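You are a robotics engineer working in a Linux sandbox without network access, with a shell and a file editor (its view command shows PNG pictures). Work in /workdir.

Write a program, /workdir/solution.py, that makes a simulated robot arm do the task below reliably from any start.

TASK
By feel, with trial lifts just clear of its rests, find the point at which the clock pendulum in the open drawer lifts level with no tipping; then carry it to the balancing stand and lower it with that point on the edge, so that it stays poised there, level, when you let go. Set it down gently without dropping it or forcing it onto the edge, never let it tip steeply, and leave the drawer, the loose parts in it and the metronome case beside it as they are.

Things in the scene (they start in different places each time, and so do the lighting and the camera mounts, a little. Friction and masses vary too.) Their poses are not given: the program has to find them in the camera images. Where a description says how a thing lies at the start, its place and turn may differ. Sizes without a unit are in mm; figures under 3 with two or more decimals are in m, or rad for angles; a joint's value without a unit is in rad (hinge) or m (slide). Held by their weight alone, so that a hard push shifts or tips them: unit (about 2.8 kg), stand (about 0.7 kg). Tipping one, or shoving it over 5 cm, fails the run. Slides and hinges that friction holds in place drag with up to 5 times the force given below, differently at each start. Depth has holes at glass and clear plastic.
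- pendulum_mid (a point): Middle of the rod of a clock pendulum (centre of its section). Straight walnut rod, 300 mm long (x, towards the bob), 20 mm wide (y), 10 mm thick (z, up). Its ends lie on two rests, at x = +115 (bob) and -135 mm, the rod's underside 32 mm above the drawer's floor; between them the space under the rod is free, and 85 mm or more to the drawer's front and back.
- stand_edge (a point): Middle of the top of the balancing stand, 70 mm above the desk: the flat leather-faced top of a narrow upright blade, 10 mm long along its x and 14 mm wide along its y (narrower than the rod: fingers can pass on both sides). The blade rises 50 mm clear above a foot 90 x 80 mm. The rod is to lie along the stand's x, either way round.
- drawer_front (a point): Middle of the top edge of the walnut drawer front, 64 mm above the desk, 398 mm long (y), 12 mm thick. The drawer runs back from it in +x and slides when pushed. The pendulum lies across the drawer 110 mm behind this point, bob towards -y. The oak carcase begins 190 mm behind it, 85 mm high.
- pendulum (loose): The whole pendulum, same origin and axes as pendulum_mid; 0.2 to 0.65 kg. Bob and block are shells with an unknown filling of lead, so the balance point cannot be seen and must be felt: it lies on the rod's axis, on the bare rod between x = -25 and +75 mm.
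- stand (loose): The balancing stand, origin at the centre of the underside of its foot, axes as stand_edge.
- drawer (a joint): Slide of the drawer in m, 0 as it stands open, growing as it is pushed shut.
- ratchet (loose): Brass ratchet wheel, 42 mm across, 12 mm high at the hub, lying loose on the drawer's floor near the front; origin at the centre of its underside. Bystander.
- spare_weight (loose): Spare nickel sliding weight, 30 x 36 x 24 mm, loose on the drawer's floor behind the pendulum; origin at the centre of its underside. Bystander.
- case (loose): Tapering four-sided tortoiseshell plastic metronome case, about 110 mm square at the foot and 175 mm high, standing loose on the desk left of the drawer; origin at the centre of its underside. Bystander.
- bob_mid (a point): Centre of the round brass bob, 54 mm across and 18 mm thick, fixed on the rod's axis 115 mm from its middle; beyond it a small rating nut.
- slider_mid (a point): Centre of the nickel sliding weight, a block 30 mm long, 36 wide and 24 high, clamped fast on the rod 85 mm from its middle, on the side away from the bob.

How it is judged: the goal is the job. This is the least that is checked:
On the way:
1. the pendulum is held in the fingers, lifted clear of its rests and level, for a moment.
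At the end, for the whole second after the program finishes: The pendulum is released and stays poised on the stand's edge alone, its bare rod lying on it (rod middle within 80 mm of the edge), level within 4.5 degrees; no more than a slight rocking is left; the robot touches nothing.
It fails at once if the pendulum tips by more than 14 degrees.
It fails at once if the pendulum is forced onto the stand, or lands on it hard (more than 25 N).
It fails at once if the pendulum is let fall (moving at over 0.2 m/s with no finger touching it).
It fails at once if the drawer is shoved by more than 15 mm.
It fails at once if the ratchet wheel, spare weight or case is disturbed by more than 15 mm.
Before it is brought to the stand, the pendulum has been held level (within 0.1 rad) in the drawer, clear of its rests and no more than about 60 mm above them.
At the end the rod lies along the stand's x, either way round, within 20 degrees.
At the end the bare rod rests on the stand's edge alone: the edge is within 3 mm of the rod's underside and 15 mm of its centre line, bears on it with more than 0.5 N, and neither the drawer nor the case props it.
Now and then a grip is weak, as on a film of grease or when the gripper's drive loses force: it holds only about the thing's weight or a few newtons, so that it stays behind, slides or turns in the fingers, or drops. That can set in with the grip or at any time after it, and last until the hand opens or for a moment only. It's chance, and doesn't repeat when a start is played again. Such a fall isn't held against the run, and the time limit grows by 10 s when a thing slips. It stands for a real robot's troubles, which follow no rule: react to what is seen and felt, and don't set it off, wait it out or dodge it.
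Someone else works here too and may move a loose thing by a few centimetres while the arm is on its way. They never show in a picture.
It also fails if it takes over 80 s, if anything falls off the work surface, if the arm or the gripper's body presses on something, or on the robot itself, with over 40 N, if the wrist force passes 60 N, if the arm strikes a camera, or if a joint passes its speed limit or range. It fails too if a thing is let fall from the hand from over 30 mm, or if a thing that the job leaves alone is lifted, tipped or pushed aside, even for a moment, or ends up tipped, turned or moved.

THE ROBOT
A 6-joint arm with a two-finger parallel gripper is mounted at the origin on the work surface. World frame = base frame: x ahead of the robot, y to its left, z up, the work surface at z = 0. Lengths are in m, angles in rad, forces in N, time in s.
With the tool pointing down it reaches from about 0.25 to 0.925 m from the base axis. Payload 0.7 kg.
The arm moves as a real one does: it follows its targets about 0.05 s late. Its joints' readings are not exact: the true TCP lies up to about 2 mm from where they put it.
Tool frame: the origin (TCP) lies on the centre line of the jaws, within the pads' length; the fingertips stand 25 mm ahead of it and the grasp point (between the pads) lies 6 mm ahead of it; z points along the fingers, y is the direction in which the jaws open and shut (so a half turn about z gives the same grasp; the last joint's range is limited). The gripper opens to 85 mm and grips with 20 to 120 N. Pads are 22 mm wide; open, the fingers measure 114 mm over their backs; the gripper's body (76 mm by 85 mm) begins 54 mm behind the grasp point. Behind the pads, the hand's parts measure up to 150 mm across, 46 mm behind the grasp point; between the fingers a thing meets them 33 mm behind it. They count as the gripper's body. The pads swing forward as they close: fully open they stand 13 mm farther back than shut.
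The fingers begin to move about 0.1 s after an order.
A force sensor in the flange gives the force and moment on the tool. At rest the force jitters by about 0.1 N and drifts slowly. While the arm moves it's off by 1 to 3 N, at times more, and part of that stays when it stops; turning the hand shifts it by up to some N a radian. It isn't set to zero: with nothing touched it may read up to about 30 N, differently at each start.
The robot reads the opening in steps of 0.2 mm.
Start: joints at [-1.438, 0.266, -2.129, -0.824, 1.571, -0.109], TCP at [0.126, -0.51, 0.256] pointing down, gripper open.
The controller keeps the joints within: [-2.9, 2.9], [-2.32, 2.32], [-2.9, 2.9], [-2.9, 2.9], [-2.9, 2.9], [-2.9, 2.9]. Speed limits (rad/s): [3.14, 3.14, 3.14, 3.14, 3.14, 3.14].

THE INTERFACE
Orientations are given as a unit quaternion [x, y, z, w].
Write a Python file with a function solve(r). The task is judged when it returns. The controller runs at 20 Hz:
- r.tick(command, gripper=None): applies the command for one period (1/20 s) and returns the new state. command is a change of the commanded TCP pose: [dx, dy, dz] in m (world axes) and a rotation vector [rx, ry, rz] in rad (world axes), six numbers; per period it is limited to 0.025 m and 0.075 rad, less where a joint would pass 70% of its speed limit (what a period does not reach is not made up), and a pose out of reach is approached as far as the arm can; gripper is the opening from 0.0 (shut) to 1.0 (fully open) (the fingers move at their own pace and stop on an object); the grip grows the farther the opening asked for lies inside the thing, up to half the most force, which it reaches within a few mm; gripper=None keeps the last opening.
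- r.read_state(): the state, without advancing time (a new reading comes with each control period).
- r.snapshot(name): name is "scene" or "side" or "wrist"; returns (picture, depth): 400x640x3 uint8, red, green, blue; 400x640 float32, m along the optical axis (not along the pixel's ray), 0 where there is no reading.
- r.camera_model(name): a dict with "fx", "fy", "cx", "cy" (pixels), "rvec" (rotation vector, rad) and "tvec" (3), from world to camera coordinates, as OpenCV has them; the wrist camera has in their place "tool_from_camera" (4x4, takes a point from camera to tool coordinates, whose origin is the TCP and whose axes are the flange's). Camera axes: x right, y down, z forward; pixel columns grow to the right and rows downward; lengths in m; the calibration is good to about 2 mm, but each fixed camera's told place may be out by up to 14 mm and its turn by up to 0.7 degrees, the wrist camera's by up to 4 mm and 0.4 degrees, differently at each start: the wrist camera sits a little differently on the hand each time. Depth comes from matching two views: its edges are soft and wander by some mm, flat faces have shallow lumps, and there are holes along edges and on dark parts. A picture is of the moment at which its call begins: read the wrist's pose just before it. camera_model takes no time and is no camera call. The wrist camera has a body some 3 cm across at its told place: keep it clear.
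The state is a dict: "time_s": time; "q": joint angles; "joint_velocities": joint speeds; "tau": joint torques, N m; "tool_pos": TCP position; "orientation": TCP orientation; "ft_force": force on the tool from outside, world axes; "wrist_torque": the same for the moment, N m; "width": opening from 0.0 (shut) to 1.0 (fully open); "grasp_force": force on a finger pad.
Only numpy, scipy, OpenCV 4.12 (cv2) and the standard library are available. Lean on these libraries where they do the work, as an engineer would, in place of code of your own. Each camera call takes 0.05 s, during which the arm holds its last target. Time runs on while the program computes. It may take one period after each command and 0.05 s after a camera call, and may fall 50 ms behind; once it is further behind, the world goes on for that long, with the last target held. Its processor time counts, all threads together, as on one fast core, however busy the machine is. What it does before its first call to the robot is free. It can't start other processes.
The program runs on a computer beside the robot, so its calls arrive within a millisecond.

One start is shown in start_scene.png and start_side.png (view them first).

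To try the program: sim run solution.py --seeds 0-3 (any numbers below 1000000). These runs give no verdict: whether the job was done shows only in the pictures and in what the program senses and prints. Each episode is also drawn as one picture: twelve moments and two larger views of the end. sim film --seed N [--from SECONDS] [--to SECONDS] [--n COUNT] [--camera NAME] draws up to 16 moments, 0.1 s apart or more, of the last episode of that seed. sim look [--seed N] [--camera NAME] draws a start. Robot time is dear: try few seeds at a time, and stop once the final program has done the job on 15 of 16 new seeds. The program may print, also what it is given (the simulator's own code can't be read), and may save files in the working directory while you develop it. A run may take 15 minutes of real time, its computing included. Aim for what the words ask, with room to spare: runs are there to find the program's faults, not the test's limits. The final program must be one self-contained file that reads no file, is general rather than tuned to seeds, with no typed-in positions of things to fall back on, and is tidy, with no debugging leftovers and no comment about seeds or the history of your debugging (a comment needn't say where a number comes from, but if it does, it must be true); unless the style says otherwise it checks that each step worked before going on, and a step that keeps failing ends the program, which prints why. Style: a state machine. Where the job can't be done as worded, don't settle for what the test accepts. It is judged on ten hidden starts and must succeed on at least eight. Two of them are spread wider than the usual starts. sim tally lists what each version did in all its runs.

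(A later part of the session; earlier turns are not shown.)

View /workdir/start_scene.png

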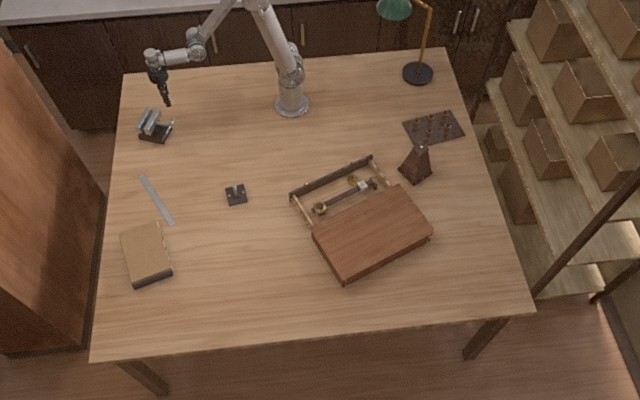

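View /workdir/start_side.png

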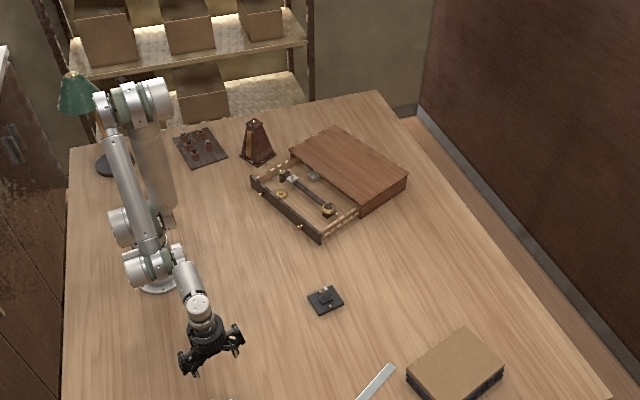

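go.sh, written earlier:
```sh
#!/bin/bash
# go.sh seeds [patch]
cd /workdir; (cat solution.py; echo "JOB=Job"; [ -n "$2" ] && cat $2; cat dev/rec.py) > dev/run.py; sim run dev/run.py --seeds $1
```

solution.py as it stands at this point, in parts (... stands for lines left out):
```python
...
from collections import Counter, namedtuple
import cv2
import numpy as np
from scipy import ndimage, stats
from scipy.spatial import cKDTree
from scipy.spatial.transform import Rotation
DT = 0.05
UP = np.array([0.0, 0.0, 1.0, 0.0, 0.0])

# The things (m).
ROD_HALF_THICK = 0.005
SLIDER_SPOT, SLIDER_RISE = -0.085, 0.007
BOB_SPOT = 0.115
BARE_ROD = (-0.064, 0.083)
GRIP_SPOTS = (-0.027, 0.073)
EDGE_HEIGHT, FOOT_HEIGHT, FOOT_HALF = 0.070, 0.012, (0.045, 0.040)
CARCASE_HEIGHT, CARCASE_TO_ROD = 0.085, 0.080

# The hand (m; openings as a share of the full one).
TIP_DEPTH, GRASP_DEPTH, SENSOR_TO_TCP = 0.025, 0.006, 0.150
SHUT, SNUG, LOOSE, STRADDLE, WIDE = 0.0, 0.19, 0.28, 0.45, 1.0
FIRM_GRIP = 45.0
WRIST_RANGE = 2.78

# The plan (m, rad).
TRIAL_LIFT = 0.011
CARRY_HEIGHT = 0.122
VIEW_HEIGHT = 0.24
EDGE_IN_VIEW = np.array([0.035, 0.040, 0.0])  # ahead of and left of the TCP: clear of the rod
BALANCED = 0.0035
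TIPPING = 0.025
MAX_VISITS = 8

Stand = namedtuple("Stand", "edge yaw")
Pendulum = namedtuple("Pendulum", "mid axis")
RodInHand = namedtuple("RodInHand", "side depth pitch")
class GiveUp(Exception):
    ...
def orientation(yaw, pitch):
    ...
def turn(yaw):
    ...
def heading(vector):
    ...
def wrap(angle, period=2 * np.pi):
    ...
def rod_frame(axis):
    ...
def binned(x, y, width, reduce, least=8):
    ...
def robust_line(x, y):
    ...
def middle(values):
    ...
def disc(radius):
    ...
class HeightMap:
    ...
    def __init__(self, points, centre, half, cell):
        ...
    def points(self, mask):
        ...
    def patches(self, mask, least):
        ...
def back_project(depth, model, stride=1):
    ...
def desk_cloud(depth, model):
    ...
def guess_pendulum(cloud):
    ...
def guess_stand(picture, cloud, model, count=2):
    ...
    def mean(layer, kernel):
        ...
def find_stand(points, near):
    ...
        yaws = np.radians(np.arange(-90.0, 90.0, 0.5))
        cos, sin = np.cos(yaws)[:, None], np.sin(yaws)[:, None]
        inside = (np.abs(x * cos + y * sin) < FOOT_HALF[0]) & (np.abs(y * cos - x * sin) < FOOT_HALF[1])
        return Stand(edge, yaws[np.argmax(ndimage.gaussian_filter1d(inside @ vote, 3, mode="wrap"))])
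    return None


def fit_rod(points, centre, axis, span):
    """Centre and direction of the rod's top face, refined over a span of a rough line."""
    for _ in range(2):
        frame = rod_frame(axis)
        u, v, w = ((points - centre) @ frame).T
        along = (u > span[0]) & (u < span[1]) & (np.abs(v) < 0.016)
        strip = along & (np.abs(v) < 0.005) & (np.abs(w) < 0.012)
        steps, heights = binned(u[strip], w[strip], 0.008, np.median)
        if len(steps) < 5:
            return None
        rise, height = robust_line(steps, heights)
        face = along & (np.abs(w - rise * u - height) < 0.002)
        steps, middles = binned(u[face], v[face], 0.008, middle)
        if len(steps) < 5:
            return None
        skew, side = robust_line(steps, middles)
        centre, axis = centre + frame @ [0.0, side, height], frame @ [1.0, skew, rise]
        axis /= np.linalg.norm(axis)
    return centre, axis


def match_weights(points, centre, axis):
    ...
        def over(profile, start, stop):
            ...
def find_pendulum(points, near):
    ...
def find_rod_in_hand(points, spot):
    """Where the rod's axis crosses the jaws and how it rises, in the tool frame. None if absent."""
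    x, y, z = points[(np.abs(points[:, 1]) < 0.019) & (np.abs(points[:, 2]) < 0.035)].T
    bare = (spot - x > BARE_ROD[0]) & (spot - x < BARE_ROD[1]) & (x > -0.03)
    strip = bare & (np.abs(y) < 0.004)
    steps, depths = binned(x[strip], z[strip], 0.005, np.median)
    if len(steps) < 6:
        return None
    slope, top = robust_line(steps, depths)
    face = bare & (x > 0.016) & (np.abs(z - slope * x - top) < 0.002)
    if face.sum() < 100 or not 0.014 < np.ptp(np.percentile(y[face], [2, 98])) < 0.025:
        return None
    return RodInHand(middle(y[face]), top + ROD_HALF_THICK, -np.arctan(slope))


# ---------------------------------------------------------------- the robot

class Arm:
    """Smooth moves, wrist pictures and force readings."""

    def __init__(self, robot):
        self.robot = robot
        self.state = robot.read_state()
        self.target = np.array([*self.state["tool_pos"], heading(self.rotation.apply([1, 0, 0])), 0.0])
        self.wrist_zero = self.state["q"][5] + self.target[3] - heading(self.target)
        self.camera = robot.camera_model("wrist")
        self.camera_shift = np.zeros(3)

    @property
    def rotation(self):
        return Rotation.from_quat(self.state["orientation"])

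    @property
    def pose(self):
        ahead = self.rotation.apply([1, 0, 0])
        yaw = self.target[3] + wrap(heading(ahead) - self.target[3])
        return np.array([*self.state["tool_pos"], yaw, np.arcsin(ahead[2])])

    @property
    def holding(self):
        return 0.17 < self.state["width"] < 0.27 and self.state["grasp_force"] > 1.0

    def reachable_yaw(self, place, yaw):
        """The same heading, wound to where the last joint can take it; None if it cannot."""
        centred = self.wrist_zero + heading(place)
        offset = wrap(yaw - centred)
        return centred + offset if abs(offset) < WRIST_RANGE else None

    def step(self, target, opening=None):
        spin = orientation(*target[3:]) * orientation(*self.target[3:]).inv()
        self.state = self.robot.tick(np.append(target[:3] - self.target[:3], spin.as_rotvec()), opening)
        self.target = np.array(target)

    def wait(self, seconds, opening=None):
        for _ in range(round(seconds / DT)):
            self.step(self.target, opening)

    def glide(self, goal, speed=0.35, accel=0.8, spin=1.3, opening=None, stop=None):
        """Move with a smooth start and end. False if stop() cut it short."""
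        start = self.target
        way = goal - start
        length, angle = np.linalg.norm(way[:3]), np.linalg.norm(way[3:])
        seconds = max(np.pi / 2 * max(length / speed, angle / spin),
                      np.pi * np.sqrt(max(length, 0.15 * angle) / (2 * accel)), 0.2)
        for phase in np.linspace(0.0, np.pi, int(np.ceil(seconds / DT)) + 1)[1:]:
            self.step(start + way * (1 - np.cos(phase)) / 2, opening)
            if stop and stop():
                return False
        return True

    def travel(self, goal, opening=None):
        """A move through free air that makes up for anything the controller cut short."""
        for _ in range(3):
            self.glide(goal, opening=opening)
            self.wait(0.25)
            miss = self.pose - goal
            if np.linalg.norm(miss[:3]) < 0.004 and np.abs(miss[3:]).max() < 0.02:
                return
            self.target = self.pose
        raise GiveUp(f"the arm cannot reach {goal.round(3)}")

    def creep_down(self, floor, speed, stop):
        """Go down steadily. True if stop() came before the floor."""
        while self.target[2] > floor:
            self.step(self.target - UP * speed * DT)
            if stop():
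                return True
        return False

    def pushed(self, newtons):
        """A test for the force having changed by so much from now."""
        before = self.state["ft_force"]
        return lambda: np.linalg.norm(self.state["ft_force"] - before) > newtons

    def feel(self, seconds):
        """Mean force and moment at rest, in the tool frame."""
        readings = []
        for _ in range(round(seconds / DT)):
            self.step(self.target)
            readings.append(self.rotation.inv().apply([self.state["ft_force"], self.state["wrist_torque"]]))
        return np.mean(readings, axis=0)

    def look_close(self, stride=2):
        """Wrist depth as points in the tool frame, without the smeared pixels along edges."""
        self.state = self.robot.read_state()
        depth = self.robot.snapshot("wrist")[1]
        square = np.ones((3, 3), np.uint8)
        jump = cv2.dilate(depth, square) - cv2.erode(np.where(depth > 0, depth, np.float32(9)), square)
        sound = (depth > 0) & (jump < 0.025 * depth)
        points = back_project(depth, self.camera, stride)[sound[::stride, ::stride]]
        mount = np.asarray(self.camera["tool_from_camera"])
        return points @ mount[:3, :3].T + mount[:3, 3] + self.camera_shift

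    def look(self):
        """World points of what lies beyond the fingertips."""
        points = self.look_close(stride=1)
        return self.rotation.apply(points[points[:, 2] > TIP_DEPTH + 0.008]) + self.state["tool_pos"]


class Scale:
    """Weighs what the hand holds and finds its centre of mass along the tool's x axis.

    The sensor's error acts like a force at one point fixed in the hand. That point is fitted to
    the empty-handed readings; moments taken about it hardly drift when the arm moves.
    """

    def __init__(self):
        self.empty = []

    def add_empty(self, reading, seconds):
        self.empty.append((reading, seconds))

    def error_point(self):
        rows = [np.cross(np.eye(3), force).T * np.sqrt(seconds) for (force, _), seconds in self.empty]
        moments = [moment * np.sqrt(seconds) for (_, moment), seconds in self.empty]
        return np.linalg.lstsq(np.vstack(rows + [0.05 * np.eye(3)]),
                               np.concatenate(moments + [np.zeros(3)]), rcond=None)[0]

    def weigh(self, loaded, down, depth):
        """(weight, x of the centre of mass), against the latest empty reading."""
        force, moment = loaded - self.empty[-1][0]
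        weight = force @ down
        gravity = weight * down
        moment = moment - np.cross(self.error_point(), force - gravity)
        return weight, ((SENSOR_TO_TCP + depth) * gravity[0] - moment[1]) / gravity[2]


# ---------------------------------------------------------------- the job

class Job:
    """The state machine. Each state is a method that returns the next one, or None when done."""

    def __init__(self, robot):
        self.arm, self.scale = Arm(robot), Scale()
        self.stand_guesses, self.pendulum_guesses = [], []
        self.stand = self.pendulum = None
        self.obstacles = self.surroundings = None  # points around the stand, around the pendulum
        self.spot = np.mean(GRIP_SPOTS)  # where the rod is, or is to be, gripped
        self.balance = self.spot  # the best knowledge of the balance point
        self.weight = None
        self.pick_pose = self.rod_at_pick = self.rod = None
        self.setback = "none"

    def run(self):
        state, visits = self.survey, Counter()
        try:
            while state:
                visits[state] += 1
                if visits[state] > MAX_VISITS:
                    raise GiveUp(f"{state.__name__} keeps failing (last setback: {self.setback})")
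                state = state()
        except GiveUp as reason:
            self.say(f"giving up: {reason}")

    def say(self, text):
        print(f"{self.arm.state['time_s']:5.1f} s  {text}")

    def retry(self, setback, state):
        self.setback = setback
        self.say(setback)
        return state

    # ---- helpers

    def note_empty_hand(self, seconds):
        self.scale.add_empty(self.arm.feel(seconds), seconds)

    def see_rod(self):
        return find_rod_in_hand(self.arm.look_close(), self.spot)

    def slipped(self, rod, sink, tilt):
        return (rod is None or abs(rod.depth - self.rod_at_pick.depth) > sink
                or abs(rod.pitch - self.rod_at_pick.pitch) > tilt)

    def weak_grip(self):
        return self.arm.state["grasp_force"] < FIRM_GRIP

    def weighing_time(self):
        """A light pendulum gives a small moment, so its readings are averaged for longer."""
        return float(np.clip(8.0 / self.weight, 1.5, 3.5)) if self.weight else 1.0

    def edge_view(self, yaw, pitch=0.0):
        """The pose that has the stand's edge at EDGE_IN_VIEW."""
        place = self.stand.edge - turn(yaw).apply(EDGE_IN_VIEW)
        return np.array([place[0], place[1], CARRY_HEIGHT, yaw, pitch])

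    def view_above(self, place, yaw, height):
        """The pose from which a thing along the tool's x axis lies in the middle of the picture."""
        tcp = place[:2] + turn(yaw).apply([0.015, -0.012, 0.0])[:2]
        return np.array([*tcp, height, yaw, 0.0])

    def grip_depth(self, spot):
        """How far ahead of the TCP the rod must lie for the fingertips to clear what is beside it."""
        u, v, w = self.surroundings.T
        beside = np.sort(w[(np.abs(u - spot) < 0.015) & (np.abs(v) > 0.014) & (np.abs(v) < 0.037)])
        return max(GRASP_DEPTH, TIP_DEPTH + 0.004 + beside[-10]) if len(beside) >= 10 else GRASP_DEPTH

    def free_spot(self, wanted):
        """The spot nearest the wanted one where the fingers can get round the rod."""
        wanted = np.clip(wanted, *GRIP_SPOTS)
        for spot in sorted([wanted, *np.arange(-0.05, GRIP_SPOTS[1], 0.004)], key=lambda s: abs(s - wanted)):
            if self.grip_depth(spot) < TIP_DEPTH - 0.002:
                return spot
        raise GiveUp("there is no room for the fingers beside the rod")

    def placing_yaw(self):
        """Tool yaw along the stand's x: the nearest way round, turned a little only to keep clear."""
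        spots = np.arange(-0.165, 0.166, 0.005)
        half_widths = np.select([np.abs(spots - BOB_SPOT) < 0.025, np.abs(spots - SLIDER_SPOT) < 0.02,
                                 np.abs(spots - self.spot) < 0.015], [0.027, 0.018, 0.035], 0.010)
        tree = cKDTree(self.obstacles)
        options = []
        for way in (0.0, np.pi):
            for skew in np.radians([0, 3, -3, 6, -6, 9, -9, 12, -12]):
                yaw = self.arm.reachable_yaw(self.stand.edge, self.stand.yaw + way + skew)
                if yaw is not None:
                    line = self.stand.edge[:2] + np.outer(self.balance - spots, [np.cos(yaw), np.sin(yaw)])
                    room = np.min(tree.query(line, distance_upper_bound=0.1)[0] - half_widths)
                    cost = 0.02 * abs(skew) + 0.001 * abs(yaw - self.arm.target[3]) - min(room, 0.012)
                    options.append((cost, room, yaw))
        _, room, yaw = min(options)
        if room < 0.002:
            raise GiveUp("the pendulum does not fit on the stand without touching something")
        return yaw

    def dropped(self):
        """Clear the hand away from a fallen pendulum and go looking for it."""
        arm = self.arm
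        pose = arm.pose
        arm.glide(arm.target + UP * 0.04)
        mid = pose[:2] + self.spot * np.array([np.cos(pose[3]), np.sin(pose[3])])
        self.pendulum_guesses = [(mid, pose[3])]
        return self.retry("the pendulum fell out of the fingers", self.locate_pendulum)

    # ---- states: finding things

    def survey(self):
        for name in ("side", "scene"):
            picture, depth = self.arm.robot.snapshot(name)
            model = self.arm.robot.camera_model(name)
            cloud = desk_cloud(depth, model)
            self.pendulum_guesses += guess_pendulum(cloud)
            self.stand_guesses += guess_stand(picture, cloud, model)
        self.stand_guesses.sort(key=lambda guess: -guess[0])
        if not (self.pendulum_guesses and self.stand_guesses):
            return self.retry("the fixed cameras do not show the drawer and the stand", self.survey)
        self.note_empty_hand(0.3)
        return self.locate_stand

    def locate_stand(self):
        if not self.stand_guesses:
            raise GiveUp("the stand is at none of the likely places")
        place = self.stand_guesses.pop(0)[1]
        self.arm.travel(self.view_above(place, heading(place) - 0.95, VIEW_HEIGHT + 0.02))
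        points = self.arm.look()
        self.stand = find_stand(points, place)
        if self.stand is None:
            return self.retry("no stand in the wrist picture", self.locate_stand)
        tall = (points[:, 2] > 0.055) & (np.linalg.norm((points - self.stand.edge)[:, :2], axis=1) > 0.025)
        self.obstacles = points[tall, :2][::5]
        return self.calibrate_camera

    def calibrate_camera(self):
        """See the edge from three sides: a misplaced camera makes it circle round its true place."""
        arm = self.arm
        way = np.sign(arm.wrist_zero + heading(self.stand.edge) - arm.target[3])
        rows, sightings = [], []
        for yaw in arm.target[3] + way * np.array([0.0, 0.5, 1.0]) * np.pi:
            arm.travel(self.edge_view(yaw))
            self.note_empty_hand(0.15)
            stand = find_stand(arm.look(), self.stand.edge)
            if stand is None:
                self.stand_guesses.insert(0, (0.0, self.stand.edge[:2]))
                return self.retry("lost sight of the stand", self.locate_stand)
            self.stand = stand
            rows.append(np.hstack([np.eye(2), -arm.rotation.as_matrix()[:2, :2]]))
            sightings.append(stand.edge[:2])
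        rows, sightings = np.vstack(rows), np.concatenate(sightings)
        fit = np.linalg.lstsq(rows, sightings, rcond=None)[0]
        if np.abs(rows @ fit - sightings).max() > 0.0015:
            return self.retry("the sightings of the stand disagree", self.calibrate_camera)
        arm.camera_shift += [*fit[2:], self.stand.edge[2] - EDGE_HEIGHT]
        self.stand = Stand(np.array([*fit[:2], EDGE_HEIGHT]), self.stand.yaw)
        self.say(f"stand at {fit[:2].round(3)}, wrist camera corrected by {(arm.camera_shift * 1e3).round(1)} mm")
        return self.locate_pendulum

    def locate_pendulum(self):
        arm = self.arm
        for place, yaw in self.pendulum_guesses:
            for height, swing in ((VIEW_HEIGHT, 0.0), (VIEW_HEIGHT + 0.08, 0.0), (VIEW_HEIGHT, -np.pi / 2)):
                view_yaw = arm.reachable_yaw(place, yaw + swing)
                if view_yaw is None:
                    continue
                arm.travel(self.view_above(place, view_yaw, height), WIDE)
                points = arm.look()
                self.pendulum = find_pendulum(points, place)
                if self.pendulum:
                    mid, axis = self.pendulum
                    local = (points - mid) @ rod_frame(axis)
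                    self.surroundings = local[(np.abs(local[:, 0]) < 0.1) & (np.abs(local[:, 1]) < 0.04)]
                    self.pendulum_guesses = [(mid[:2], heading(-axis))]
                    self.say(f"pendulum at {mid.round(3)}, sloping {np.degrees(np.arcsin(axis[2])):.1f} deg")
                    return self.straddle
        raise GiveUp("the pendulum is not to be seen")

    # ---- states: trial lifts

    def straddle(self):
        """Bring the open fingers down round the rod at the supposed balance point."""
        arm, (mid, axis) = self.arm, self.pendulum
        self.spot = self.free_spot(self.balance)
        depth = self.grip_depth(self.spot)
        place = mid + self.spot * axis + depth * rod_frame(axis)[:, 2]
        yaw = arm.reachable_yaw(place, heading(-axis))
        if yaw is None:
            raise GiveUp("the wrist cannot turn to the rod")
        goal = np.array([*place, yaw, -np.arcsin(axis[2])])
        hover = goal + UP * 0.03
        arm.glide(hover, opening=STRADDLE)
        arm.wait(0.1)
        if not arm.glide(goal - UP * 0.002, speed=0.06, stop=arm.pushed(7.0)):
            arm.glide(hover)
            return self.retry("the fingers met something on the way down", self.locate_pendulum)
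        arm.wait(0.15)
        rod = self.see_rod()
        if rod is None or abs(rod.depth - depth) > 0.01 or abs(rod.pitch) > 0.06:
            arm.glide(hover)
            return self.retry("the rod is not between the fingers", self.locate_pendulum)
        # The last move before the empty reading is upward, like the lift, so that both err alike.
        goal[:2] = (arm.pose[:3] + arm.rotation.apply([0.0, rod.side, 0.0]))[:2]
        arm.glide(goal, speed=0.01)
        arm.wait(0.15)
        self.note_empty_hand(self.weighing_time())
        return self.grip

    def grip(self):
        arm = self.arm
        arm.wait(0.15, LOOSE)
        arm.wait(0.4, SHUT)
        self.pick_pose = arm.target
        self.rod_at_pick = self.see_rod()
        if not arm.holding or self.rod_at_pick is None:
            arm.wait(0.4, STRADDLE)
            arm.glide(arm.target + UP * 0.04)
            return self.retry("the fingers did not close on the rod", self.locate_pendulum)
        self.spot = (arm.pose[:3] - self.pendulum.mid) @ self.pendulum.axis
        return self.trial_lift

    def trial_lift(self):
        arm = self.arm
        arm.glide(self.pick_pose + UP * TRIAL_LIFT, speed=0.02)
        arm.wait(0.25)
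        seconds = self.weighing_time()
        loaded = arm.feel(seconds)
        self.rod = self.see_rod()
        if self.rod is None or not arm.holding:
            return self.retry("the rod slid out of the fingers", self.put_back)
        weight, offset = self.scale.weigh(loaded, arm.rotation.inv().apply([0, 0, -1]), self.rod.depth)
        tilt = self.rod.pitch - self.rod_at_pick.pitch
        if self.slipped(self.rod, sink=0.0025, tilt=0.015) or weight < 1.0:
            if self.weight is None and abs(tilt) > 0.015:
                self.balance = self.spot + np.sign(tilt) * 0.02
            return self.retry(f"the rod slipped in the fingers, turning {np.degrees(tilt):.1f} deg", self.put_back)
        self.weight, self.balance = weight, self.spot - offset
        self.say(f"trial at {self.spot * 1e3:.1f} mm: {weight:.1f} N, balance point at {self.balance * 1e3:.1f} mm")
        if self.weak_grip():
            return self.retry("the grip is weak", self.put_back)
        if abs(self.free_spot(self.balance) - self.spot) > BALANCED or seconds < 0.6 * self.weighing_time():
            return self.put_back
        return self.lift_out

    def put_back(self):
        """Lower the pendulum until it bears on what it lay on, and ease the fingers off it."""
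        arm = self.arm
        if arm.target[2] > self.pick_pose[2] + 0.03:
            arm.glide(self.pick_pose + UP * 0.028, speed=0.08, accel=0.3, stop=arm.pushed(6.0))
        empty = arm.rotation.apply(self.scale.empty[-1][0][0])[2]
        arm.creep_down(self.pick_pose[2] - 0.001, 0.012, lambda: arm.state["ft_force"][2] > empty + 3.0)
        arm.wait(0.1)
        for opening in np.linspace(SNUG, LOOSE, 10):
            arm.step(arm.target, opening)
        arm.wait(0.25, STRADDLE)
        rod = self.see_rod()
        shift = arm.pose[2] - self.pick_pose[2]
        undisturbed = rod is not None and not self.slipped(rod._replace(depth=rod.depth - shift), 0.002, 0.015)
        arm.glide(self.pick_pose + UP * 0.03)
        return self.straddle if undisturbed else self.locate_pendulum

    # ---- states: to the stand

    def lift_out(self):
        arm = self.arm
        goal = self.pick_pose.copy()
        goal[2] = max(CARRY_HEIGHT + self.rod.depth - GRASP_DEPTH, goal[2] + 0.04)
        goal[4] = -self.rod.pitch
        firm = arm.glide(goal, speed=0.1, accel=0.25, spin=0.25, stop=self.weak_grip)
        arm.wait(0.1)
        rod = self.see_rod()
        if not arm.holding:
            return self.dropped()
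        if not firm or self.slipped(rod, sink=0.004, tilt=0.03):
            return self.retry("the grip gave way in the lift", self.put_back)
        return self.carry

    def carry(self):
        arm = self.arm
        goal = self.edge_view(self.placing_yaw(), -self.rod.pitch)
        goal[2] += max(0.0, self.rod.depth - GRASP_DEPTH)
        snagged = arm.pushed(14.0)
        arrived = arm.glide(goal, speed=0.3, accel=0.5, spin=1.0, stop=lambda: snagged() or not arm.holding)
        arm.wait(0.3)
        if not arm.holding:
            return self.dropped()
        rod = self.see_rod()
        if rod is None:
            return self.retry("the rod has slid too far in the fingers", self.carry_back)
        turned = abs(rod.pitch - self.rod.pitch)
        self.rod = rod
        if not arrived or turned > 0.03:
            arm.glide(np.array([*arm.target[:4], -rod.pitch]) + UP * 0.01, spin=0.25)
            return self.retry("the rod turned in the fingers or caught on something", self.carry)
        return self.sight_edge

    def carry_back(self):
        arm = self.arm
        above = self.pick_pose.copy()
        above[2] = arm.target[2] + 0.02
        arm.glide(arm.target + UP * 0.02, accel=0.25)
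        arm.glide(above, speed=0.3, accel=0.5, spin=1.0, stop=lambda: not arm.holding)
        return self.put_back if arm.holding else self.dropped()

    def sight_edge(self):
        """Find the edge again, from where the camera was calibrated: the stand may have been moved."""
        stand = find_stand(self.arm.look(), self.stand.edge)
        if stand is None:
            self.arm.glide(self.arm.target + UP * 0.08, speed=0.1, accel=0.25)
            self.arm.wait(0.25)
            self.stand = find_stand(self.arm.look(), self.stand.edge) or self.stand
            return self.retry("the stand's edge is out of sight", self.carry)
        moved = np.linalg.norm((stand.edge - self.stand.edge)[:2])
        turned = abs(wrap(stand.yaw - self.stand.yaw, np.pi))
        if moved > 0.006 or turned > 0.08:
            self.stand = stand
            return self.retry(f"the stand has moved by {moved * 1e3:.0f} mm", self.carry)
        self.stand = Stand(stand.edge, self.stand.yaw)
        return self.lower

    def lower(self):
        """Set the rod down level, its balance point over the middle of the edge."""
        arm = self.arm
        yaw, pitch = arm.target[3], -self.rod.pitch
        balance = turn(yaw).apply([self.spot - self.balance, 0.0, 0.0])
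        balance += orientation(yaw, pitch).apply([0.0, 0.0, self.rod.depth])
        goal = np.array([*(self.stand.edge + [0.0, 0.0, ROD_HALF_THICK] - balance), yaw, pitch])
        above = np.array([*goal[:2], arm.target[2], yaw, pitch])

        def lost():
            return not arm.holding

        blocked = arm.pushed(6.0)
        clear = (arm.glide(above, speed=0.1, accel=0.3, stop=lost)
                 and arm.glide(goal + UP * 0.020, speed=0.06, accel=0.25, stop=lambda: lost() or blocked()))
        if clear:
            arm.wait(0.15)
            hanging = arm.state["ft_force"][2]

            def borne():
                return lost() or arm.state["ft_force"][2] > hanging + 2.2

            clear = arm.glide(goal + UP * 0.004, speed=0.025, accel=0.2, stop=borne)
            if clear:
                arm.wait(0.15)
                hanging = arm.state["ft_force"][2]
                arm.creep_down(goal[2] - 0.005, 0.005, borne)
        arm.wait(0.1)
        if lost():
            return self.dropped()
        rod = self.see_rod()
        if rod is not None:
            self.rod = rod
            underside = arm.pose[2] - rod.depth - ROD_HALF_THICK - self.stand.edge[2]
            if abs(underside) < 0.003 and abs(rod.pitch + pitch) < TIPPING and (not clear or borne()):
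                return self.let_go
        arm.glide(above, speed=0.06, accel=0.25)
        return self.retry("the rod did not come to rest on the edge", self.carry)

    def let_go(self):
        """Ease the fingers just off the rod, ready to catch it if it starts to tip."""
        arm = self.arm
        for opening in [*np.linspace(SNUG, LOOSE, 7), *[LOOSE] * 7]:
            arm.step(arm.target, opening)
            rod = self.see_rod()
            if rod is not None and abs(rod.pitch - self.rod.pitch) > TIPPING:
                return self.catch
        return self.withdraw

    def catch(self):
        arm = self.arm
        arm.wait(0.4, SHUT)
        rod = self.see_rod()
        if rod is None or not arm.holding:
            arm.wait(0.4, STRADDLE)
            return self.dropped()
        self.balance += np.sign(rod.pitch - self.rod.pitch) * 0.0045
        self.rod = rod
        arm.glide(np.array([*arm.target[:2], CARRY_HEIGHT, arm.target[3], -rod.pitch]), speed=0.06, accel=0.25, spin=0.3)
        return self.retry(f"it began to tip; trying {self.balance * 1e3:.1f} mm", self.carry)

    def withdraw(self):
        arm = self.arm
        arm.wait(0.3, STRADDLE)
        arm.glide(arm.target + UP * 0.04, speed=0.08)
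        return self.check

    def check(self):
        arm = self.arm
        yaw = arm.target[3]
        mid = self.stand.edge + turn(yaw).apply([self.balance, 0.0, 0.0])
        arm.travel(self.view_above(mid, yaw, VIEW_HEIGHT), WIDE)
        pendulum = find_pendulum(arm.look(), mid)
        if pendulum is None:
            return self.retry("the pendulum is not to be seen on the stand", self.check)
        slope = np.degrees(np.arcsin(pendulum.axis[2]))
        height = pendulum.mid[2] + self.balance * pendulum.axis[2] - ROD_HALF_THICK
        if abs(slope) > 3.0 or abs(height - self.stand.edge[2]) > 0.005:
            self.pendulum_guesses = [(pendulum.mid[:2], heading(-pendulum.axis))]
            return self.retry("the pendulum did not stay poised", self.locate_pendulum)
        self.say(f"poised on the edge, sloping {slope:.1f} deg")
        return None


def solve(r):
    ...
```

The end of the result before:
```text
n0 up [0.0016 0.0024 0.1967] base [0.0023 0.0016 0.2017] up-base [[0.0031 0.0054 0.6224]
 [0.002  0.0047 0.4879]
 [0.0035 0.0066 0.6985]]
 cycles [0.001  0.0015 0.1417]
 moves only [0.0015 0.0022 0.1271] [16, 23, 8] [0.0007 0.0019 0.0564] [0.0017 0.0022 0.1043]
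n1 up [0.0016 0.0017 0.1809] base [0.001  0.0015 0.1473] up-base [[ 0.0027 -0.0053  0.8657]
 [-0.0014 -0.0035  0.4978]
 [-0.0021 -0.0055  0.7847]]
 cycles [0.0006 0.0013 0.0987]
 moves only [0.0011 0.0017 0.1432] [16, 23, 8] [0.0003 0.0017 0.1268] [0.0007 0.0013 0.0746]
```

```bash
cd /workdir; cat > dev/ed1.py <<'E'
import re
s=open('/workdir/solution.py').read()
def rep(a,b):
    global s
    assert s.count(a)==1,(s.count(a),a); s=s.replace(a,b)
def between(a,b,new):
    global s
    i=s.index(a);j=s.index(b,i);s=s[:i]+new+s[j:]
rep('''BARE_ROD = (-0.064, 0.083)
''','''REST_SPOTS = np.array([-0.135, 0.125])
BARE_ROD = (-0.064, 0.083)
''')
rep('''SHUT, SNUG, LOOSE, STRADDLE, WIDE = 0.0, 0.19, 0.28, 0.45, 1.0
FIRM_GRIP = 45.0
WRIST_RANGE = 2.78
''','''HAND_OUTLINE = ([0.037, 0.040, 0.075], [0.0, 0.035, 0.060])  # out from the middle, back from the tips
SHUT, SNUG, TOUCHING, LOOSE, STRADDLE, WIDE = 0.0, 0.21, 0.245, 0.28, 0.45, 1.0
FIRM_GRIP = 45.0  # N
WRIST_RANGE = 2.78  # rad
''')
between('TRIAL_LIFT =','CARRY_HEIGHT','TRIAL_LIFT, BOBBING = 0.010, 0.004\n')
between('BALANCED =','Stand = ','''BALANCED = 0.003  # a grip this near the balance point is good for carrying
CENTRED, TIPPING = 0.006, 0.028  # leans of the released rod
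LEAN_PER_METRE = 4.0  # lean on the leather for each metre off its middle
TIPPING_OFFSET = 0.0045
LAST_FINE_TUNING = 62.0  # s
MAX_VISITS = 10

''')
rep('''def fit_rod(''','''def desk_slope(points, place, yaw):
    """How steeply the desk round a place seems to rise along a heading."""
    desk = points[(np.abs(points[:, 2]) < 0.005) & (np.linalg.norm(points[:, :2] - place[:2], axis=1) < 0.15)]
    for _ in range(3):
        basis = np.column_stack([desk[:, :2], np.ones(len(desk))])
        plane = np.linalg.lstsq(basis, desk[:, 2], rcond=None)[0]
        desk = desk[np.abs(basis @ plane - desk[:, 2]) < 0.0015]
    return plane[:2] @ [np.cos(yaw), np.sin(yaw)]


def fit_rod(''')
rep('''0.27 and self.state["grasp_force"] > 1.0''','''0.27 and self.state["grasp_force"] > 0.2''')
between('    def feel(','    def look_close','''    def feel(self, seconds, bobbing=0.0):
        """Mean force and moment in the tool frame. Bobbing once a second evens out the sensor's lag."""
        base, readings = self.target, []
        for tick in range(1, round(seconds / DT) + 1):
            self.step(base + UP * bobbing * np.sin(np.pi * tick * DT) ** 2)
            readings.append(self.rotation.inv().apply([self.state["ft_force"], self.state["wrist_torque"]]))
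        return np.mean(readings, axis=0)

''')
rep('''        self.empty = []
''','''        self.empty, self.weights = [], []

    @property
    def weight(self):
        return np.mean(self.weights) if self.weights else None
''')
between('    def weigh(','\n\n# -------','''    def weigh(self, loaded, down, depth):
        """x of the centre of mass, against the latest empty reading. None if the weight is wrong."""
        force, moment = loaded - self.empty[-1][0]
        weight = force @ down
        if weight < 1.2 or (self.weights and weight < self.weight - 1.0):
            return None
        self.weights = [known for known in self.weights if known > weight - 1.0] + [weight]
        gravity = self.weight * down
        moment = moment - np.cross(self.error_point(), force - gravity)
        return ((SENSOR_TO_TCP + depth) * gravity[0] - moment[1]) / gravity[2]
''')
rep('''        self.weight = None
        self.pick_pose = self.rod_at_pick = self.rod = None
''','''        self.pick_pose = self.rod_at_pick = self.rod = None
        self.level = 0.0  # the slope that a level rod seems to have at the stand
        self.edge_spot = None  # the spot that was set on the edge
''')
between('    def note_empty_hand','    def see_rod','''    def note_empty_hand(self, seconds, bobbing=0.0):
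        self.scale.add_empty(self.arm.feel(seconds, bobbing), seconds)

''')
between('    def slipped(','    def edge_view','''    def slip(self, rod):
        """How far the rod has sunk in the fingers since it was gripped, and how far it has turned."""
        return rod.depth - self.rod_at_pick.depth, rod.pitch - self.rod_at_pick.pitch

    def slipped(self, rod, sink, tilt):
        return rod is None or (np.abs(self.slip(rod)) > (sink, tilt)).any()

    def rise_from_rests(self, rod):
        """How much higher the rod's two ends are than where it was picked up."""
        sink, tilt = self.slip(rod)
        _, _, lift, _, swing = self.arm.pose - self.pick_pose
        return lift - sink + (tilt + swing) * (self.spot - REST_SPOTS)

    def edge_ahead(self):
        """How far the stand's edge is from the grip, towards the sliding weight."""
        grip = self.arm.pose[:3] + self.arm.rotation.apply([0.0, 0.0, self.rod.depth])
        return turn(-self.arm.target[3]).apply(self.stand.edge - grip)[0]

    def weak_grip(self):
        return self.arm.state["grasp_force"] < FIRM_GRIP

    def weighing_time(self):
        """A light pendulum gives a small moment, so its readings are averaged for longer."""
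        return int(np.clip(np.ceil(9.0 / self.scale.weight), 2, 4)) if self.scale.weight else 2

''')
between('        u, v, w = self.surroundings.T','    def free_spot','''        u, v, w = self.surroundings.T
        v = np.abs(v)
        beside = (np.abs(u - spot) < np.where(v < HAND_OUTLINE[0][0], 0.015, 0.025)) & (v > 0.014)
        reach = np.sort(w[beside] - np.interp(v[beside], *HAND_OUTLINE))
        return max(GRASP_DEPTH, TIP_DEPTH + 0.004 + reach[-10]) if len(reach) >= 10 else GRASP_DEPTH

''')
rep("(np.abs(local[:, 1]) < 0.04)]","(np.abs(local[:, 1]) < 0.075)]")
rep("options.append((cost, room, yaw))","options.append((cost, yaw))")
between('        _, room, yaw = min(options)','    # ---- states: finding','''        return min(options)[1]

    def ease_off(self):
        for opening in np.linspace(SNUG, TOUCHING, 9):
            self.arm.step(self.arm.target, opening)
        self.arm.wait(0.3, STRADDLE)

    def search_below(self, setback):
        """Take the open hand off a pendulum that lies anyhow, and go looking for it."""
        arm = self.arm
        pose = arm.pose
        arm.wait(0.25, STRADDLE)
        arm.glide(arm.target + UP * 0.05)
        mid = pose[:2] + self.spot * np.array([np.cos(pose[3]), np.sin(pose[3])])
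        self.pendulum_guesses = [(mid, pose[3])]
        return self.retry(setback, self.locate_pendulum)

    def dropped(self):
        return self.search_below("the pendulum fell out of the fingers")

''')
rep("(points[:, 2] > 0.055)","(points[:, 2] > 0.057)")
rep("arm.glide(goal - UP * 0.002, speed=0.06","arm.glide(goal, speed=0.06")
between("        # The last move before","    # ---- states: to the stand",'''        goal[:2] = (arm.pose[:3] + arm.rotation.apply([0.0, rod.side, 0.0]))[:2]
        arm.glide(goal, speed=0.01)
        self.note_empty_hand(self.weighing_time(), BOBBING)
        arm.wait(0.15)
        return self.grip

    def grip(self):
        arm = self.arm
        arm.wait(0.15, LOOSE)
        arm.wait(0.35, SHUT)
        self.rod = self.rod_at_pick = self.see_rod()
        if not arm.holding or self.rod is None:
            return self.search_below("the fingers did not close on the rod")
        if self.weak_grip():
            self.ease_off()
            return self.retry("the grip is weak", self.grip)
        self.pick_pose = np.array([*arm.target[:2], arm.pose[2], *arm.target[3:]])
        self.spot = (arm.pose[:3] - self.pendulum.mid) @ self.pendulum.axis
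        return self.trial_lift

    def trial_lift(self):
        arm = self.arm
        arm.glide(self.pick_pose + UP * TRIAL_LIFT, speed=0.02)
        arm.wait(0.2)
        self.rod = self.see_rod()
        if self.rod is None or not arm.holding:
            return self.retry("the rod slid out of the fingers", self.put_back)
        if self.rise_from_rests(self.rod).min() > 0.004:
            return self.weigh
        sink, tilt = self.slip(self.rod)
        if self.scale.weight is None and abs(tilt) > 0.02:
            self.balance = self.spot + np.sign(tilt) * 0.02
        return self.retry(f"not clear of the rests: the rod sank {sink * 1e3:.0f} mm in the fingers "
                          f"and turned {np.degrees(tilt):.1f} deg", self.put_back)

    def weigh(self):
        arm, seconds = self.arm, self.weighing_time()
        loaded = arm.feel(seconds, BOBBING)
        arm.wait(0.1)
        self.rod = self.see_rod()
        if self.rod is None or not arm.holding or self.rise_from_rests(self.rod).min() < 0.003:
            return self.retry("the rod slipped while it was weighed", self.put_back)
        offset = self.scale.weigh(loaded, arm.rotation.inv().apply([0, 0, -1]), self.rod.depth)
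        if offset is None:
            return self.retry("the hand does not bear the whole weight", self.put_back)
        self.balance = self.spot - offset
        self.say(f"trial at {self.spot * 1e3:.1f} mm: {self.scale.weight:.1f} N, "
                 f"balance point at {self.balance * 1e3:.1f} mm")
        if abs(self.free_spot(self.balance) - self.spot) > BALANCED or seconds < self.weighing_time() - 1:
            return self.put_back
        if self.weak_grip() or self.slipped(self.rod, sink=0.002, tilt=0.015):
            return self.retry("the grip is not to be trusted", self.put_back)
        return self.lift_out

    def put_back(self):
        """Lower the pendulum, at the slope it had, until it bears on what it lay on."""
        arm = self.arm
        sink, tilt = self.slip(self.rod) if self.rod else (0.0, 0.0)
        goal = self.pick_pose + [0.0, 0.0, sink, 0.0, -tilt]
        above = goal.copy()
        above[2] = min(arm.target[2], goal[2] + TRIAL_LIFT)
        if np.abs(above - arm.target).max() > 0.005:
            arm.glide(above, speed=0.08, accel=0.3, spin=0.25, stop=arm.pushed(8.0))
        empty = arm.rotation.apply(self.scale.empty[-1][0][0])[2]
        arm.creep_down(goal[2] - 0.002, 0.012, lambda: arm.state["ft_force"][2] > empty + 2.0)
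        arm.wait(0.1)
        self.ease_off()
        rod = self.see_rod()
        undisturbed = rod is not None and np.abs(self.rise_from_rests(rod)).max() < 0.003
        arm.glide(arm.target + UP * 0.03)
        return self.straddle if undisturbed else self.locate_pendulum

''')
between("    def lift_out(","    def withdraw(",'''    def lift_out(self):
        arm = self.arm
        goal = self.pick_pose.copy()
        goal[2] = max(CARRY_HEIGHT + self.rod.depth - GRASP_DEPTH, goal[2] + 0.04)
        goal[4] = -self.rod.pitch
        firm = arm.glide(goal, speed=0.1, accel=0.25, spin=0.25, stop=self.weak_grip)
        arm.wait(0.1)
        self.rod = self.see_rod()
        if not arm.holding:
            return self.dropped()
        if not firm or self.slipped(self.rod, sink=0.004, tilt=0.03):
            return self.retry("the grip gave way in the lift", self.put_back)
        return self.carry

    def carry(self):
        arm = self.arm
        goal = self.edge_view(self.placing_yaw(), -self.rod.pitch)
        goal[2] += max(0.0, self.rod.depth - GRASP_DEPTH)
        readings = [arm.state["ft_force"]] * 4

        def trouble():
            readings.append(arm.state["ft_force"])
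            return not arm.holding or np.linalg.norm(readings[-1] - readings[-5]) > 9.0

        arrived = arm.glide(goal, speed=0.3, accel=0.5, spin=1.0, stop=trouble)
        arm.wait(0.25)
        if not arm.holding:
            return self.dropped()
        rod = self.see_rod()
        if rod is None or abs(rod.pitch) > 0.4:
            return self.retry("the rod hangs askew in the fingers", self.set_down)
        turned = abs(rod.pitch - self.rod.pitch)
        self.rod = rod
        if not arrived or turned > 0.03:
            arm.glide(np.array([*arm.target[:4], -rod.pitch]) + UP * 0.01, spin=0.25)
            return self.retry("the rod turned in the fingers or caught on something", self.carry)
        return self.sight_edge

    def set_down(self):
        """Lay a badly held pendulum on whatever is below it."""
        self.arm.creep_down(TIP_DEPTH + 0.004, 0.03, self.arm.pushed(self.scale.weight + 3.0))
        self.ease_off()
        return self.search_below("the pendulum was laid down for a fresh grip")

    def sight_edge(self):
        """Find the edge again, from where the camera was calibrated: the stand may have been moved."""
        arm = self.arm
        points = arm.look()
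        stand = find_stand(points, self.stand.edge)
        if stand is None:
            arm.glide(arm.target + UP * 0.08, speed=0.1, accel=0.25)
            arm.wait(0.25)
            self.stand = find_stand(arm.look(), self.stand.edge) or self.stand
            return self.retry("the stand's edge is out of sight", self.carry)
        moved = np.linalg.norm((stand.edge - self.stand.edge)[:2])
        turned = abs(wrap(stand.yaw - self.stand.yaw, np.pi))
        if moved > 0.006 or turned > 0.08:
            self.stand = stand
            return self.retry(f"the stand has moved by {moved * 1e3:.0f} mm", self.carry)
        self.stand = Stand(stand.edge, self.stand.yaw)
        self.level = desk_slope(points, stand.edge, arm.target[3])
        return self.lower

    def lower(self):
        """Set the rod down level, its balance point over the middle of the edge."""
        arm = self.arm
        yaw, pitch = arm.target[3], self.level - self.rod.pitch
        balance = turn(yaw).apply([self.spot - self.balance, 0.0, 0.0])
        balance += orientation(yaw, pitch).apply([0.0, 0.0, self.rod.depth])
        goal = np.array([*(self.stand.edge + [0.0, 0.0, ROD_HALF_THICK] - balance), yaw, pitch])
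        above = np.array([*goal[:2], arm.target[2], yaw, pitch])
        hanging = arm.state["ft_force"][2]

        def borne(newtons):
            return lambda: not arm.holding or arm.state["ft_force"][2] > hanging + newtons

        touched = not arm.glide(above, speed=0.1, accel=0.3, spin=0.3, stop=borne(5.0))
        for gap, speed, newtons in ((0.020, 0.06, 5.0), (0.004, 0.025, 2.5)):
            if not touched and arm.target[2] > goal[2] + gap:
                touched = not arm.glide(goal + UP * gap, speed=speed, accel=0.25, stop=borne(newtons))
                arm.wait(0.15)
                hanging = arm.state["ft_force"][2]
        touched = touched or arm.creep_down(goal[2] - 0.005, 0.005, borne(min(2.2, 0.7 * self.scale.weight)))
        arm.wait(0.1)
        if not arm.holding:
            return self.dropped()
        rod = self.see_rod()
        if rod is not None:
            self.rod = rod
            gap = arm.pose[2] - rod.depth * np.cos(pitch) - ROD_HALF_THICK - self.stand.edge[2]
            resting = (touched and abs(gap) < 0.002) or (rod.depth < GRASP_DEPTH and abs(gap) < 0.001)
            if resting and abs(rod.pitch + pitch) < 0.02:
                self.edge_spot = self.spot - self.edge_ahead()
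                return self.let_go
        arm.glide(np.array([*arm.target[:2], CARRY_HEIGHT, yaw, -self.rod.pitch]), speed=0.06, accel=0.25, spin=0.3)
        return self.retry("the rod did not come to rest on the edge", self.carry)

    def let_go(self):
        """Take the fingers just off the rod and watch it: its lean tells how well it is centred."""
        arm = self.arm
        for opening in (SNUG, 0.225, TOUCHING, LOOSE):
            arm.step(arm.target, opening)
        leans = []
        for _ in range(15):
            rod = self.see_rod()
            if rod is not None:
                leans.append(rod.pitch + arm.pose[4] - self.level)
                if abs(leans[-1]) > TIPPING:
                    self.balance = self.edge_spot + np.sign(leans[-1]) * TIPPING_OFFSET
                    return self.retry(f"it begins to tip on {self.edge_spot * 1e3:.1f} mm", self.take_again)
        if len(leans) < 8:
            return self.search_below("the released rod is not to be seen")
        lean = np.mean(leans[2:])
        self.say(f"on the edge at {self.edge_spot * 1e3:.1f} mm it leans {np.degrees(lean):.2f} deg")
        if abs(lean) > CENTRED and arm.state["time_s"] < LAST_FINE_TUNING:
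            self.balance = self.edge_spot + np.clip(lean / LEAN_PER_METRE, -0.003, 0.003)
            return self.retry("it is off the middle of the edge", self.take_again)
        return self.withdraw

    def take_again(self):
        """Close on the rod where it lies on the edge, and raise it a little, level."""
        arm = self.arm
        arm.wait(0.35, SHUT)
        self.rod = self.see_rod()
        if self.rod is None or not arm.holding:
            return self.search_below("the fingers did not close on the rod")
        self.spot = self.edge_spot + self.edge_ahead()
        arm.glide(np.array([*arm.target[:4], self.level - self.rod.pitch]) + UP * 0.012, speed=0.03, spin=0.3)
        arm.wait(0.2)
        rod = self.see_rod()
        if rod is None or not arm.holding:
            return self.dropped()
        self.rod = rod
        return self.lower

''')
open('/workdir/solution.py','w').write(s)
E
python3 dev/ed1.py; rm dev/r[0-9]*.pkl; dev/go.sh 4-9
```

```text
seed 4: ran (55.3 s, 0.2 s of it while the program computed)
  peaks (forces smoothed over 0.04 s; joint_speed as a share of its limit): {'wrist_N': 5.31, 'joint_speed': 0.42}
  printed:
      9.4 s  stand at [ 0.591 -0.169], wrist camera corrected by [-0.6 -1.4 -2.6] mm
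     11.2 s  pendulum at [0.614 0.105 0.052], sloping -0.1 deg
     19.6 s  trial at 23.7 mm: 4.4 N, balance point at 30.8 mm
     31.4 s  trial at 31.6 mm: 4.4 N, balance point at 31.1 mm
     31.4 s  the grip is not to be trusted
     42.8 s  trial at 31.2 mm: 4.3 N, balance point at 29.5 mm
     51.6 s  on the edge at 30.0 mm it leans -0.15 deg
     54.0 s  poised on the edge, sloping 0.1 deg
    log 12857
seed 5: ran (33.25 s, 0.25 s of it while the program computed)
  peaks (forces smoothed over 0.04 s; joint_speed as a share of its limit): {'wrist_N': 5.85, 'joint_speed': 0.42}
  printed:
      8.6 s  stand at [ 0.474 -0.364], wrist camera corrected by [-2.9 -2.3 -1.6] mm
     11.7 s  pendulum at [0.518 0.179 0.051], sloping -0.2 deg
     19.9 s  trial at 23.8 mm: 5.1 N, balance point at 23.8 mm
     29.6 s  on the edge at 24.3 mm it leans 0.09 deg
     31.9 s  poised on the edge, sloping -0.4 deg
    log 2379
seed 6: ran (42.69 s, 0.19 s of it while the program computed)
  peaks (forces smoothed over 0.04 s; joint_speed as a share of its limit): {'wrist_N': 5.56, 'joint_speed': 0.42}
  printed:
      8.8 s  stand at [ 0.508 -0.352], wrist camera corrected by [-0.2 -2.2  3. ] mm
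     11.6 s  pendulum at [0.542 0.115 0.051], sloping -0.0 deg
     19.9 s  trial at 23.7 mm: 5.0 N, balance point at 39.4 mm
     29.8 s  trial at 40.1 mm: 5.0 N, balance point at 39.6 mm
     39.0 s  on the edge at 40.1 mm it leans -0.16 deg
     41.3 s  poised on the edge, sloping 0.2 deg
    log 5442
seed 7: ran (45.21 s, 0.26 s of it while the program computed)
  peaks (forces smoothed over 0.04 s; joint_speed as a share of its limit): {'wrist_N': 5.24, 'joint_speed': 0.42}
  printed:
      8.9 s  stand at [ 0.564 -0.401], wrist camera corrected by [ 0.4  0.5 -0.2] mm
     11.8 s  pendulum at [0.582 0.109 0.051], sloping -0.0 deg
     20.1 s  trial at 23.6 mm: 3.3 N, balance point at 0.5 mm
     32.1 s  trial at -0.1 mm: 3.3 N, balance point at -2.1 mm
     41.5 s  on the edge at -1.7 mm it leans 0.03 deg
     43.8 s  poised on the edge, sloping -0.1 deg
    log 3102
seed 8: ran (61.38 s, 0.23 s of it while the program computed)
  peaks (forces smoothed over 0.04 s; joint_speed as a share of its limit): {'wrist_N': 6.64, 'joint_speed': 0.42}; upsets: ['stand was moved 16 mm at 3.2 s']
  printed:
      8.8 s  stand at [ 0.516 -0.405], wrist camera corrected by [ 0.4 -0.2  1.1] mm
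     11.8 s  pendulum at [0.646 0.143 0.052], sloping -0.2 deg
     20.1 s  trial at 23.8 mm: 2.7 N, balance point at 15.6 mm
     34.0 s  trial at 15.9 mm: 2.7 N, balance point at 14.3 mm
     34.0 s  the grip is not to be trusted
     47.8 s  trial at 15.0 mm: 2.6 N, balance point at 13.4 mm
     57.7 s  on the edge at 13.7 mm it leans -0.16 deg
     60.0 s  poised on the edge, sloping -0.1 deg
    log 150
seed 9: ran (43.49 s, 0.24 s of it while the program computed)
  peaks (forces smoothed over 0.04 s; joint_speed as a share of its limit): {'wrist_N': 6.59, 'joint_speed': 0.43}; upsets: ['stand was moved 22 mm at 2.9 s']
  printed:
      8.5 s  stand at [ 0.431 -0.402], wrist camera corrected by [-0.6 -2.7  1.7] mm
     11.5 s  pendulum at [0.675 0.083 0.051], sloping -0.4 deg
     19.9 s  trial at 23.7 mm: 5.6 N, balance point at 30.4 mm
     29.8 s  trial at 31.3 mm: 5.7 N, balance point at 30.9 mm
     39.8 s  on the edge at 31.3 mm it leans -0.05 deg
     42.1 s  poised on the edge, sloping -0.4 deg
    log 5744
seed 4 drawn, picture: /workdir/pics/film_31_4.png
seed 5 drawn, picture: /workdir/pics/film_31_5.png
seed 6 drawn, picture: /workdir/pics/film_31_6.png
seed 7 drawn, picture: /workdir/pics/film_31_7.png
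seed 8 drawn, picture: /workdir/pics/film_31_8.png
seed 9 drawn, picture: /workdir/pics/film_31_9.png
6 run
```

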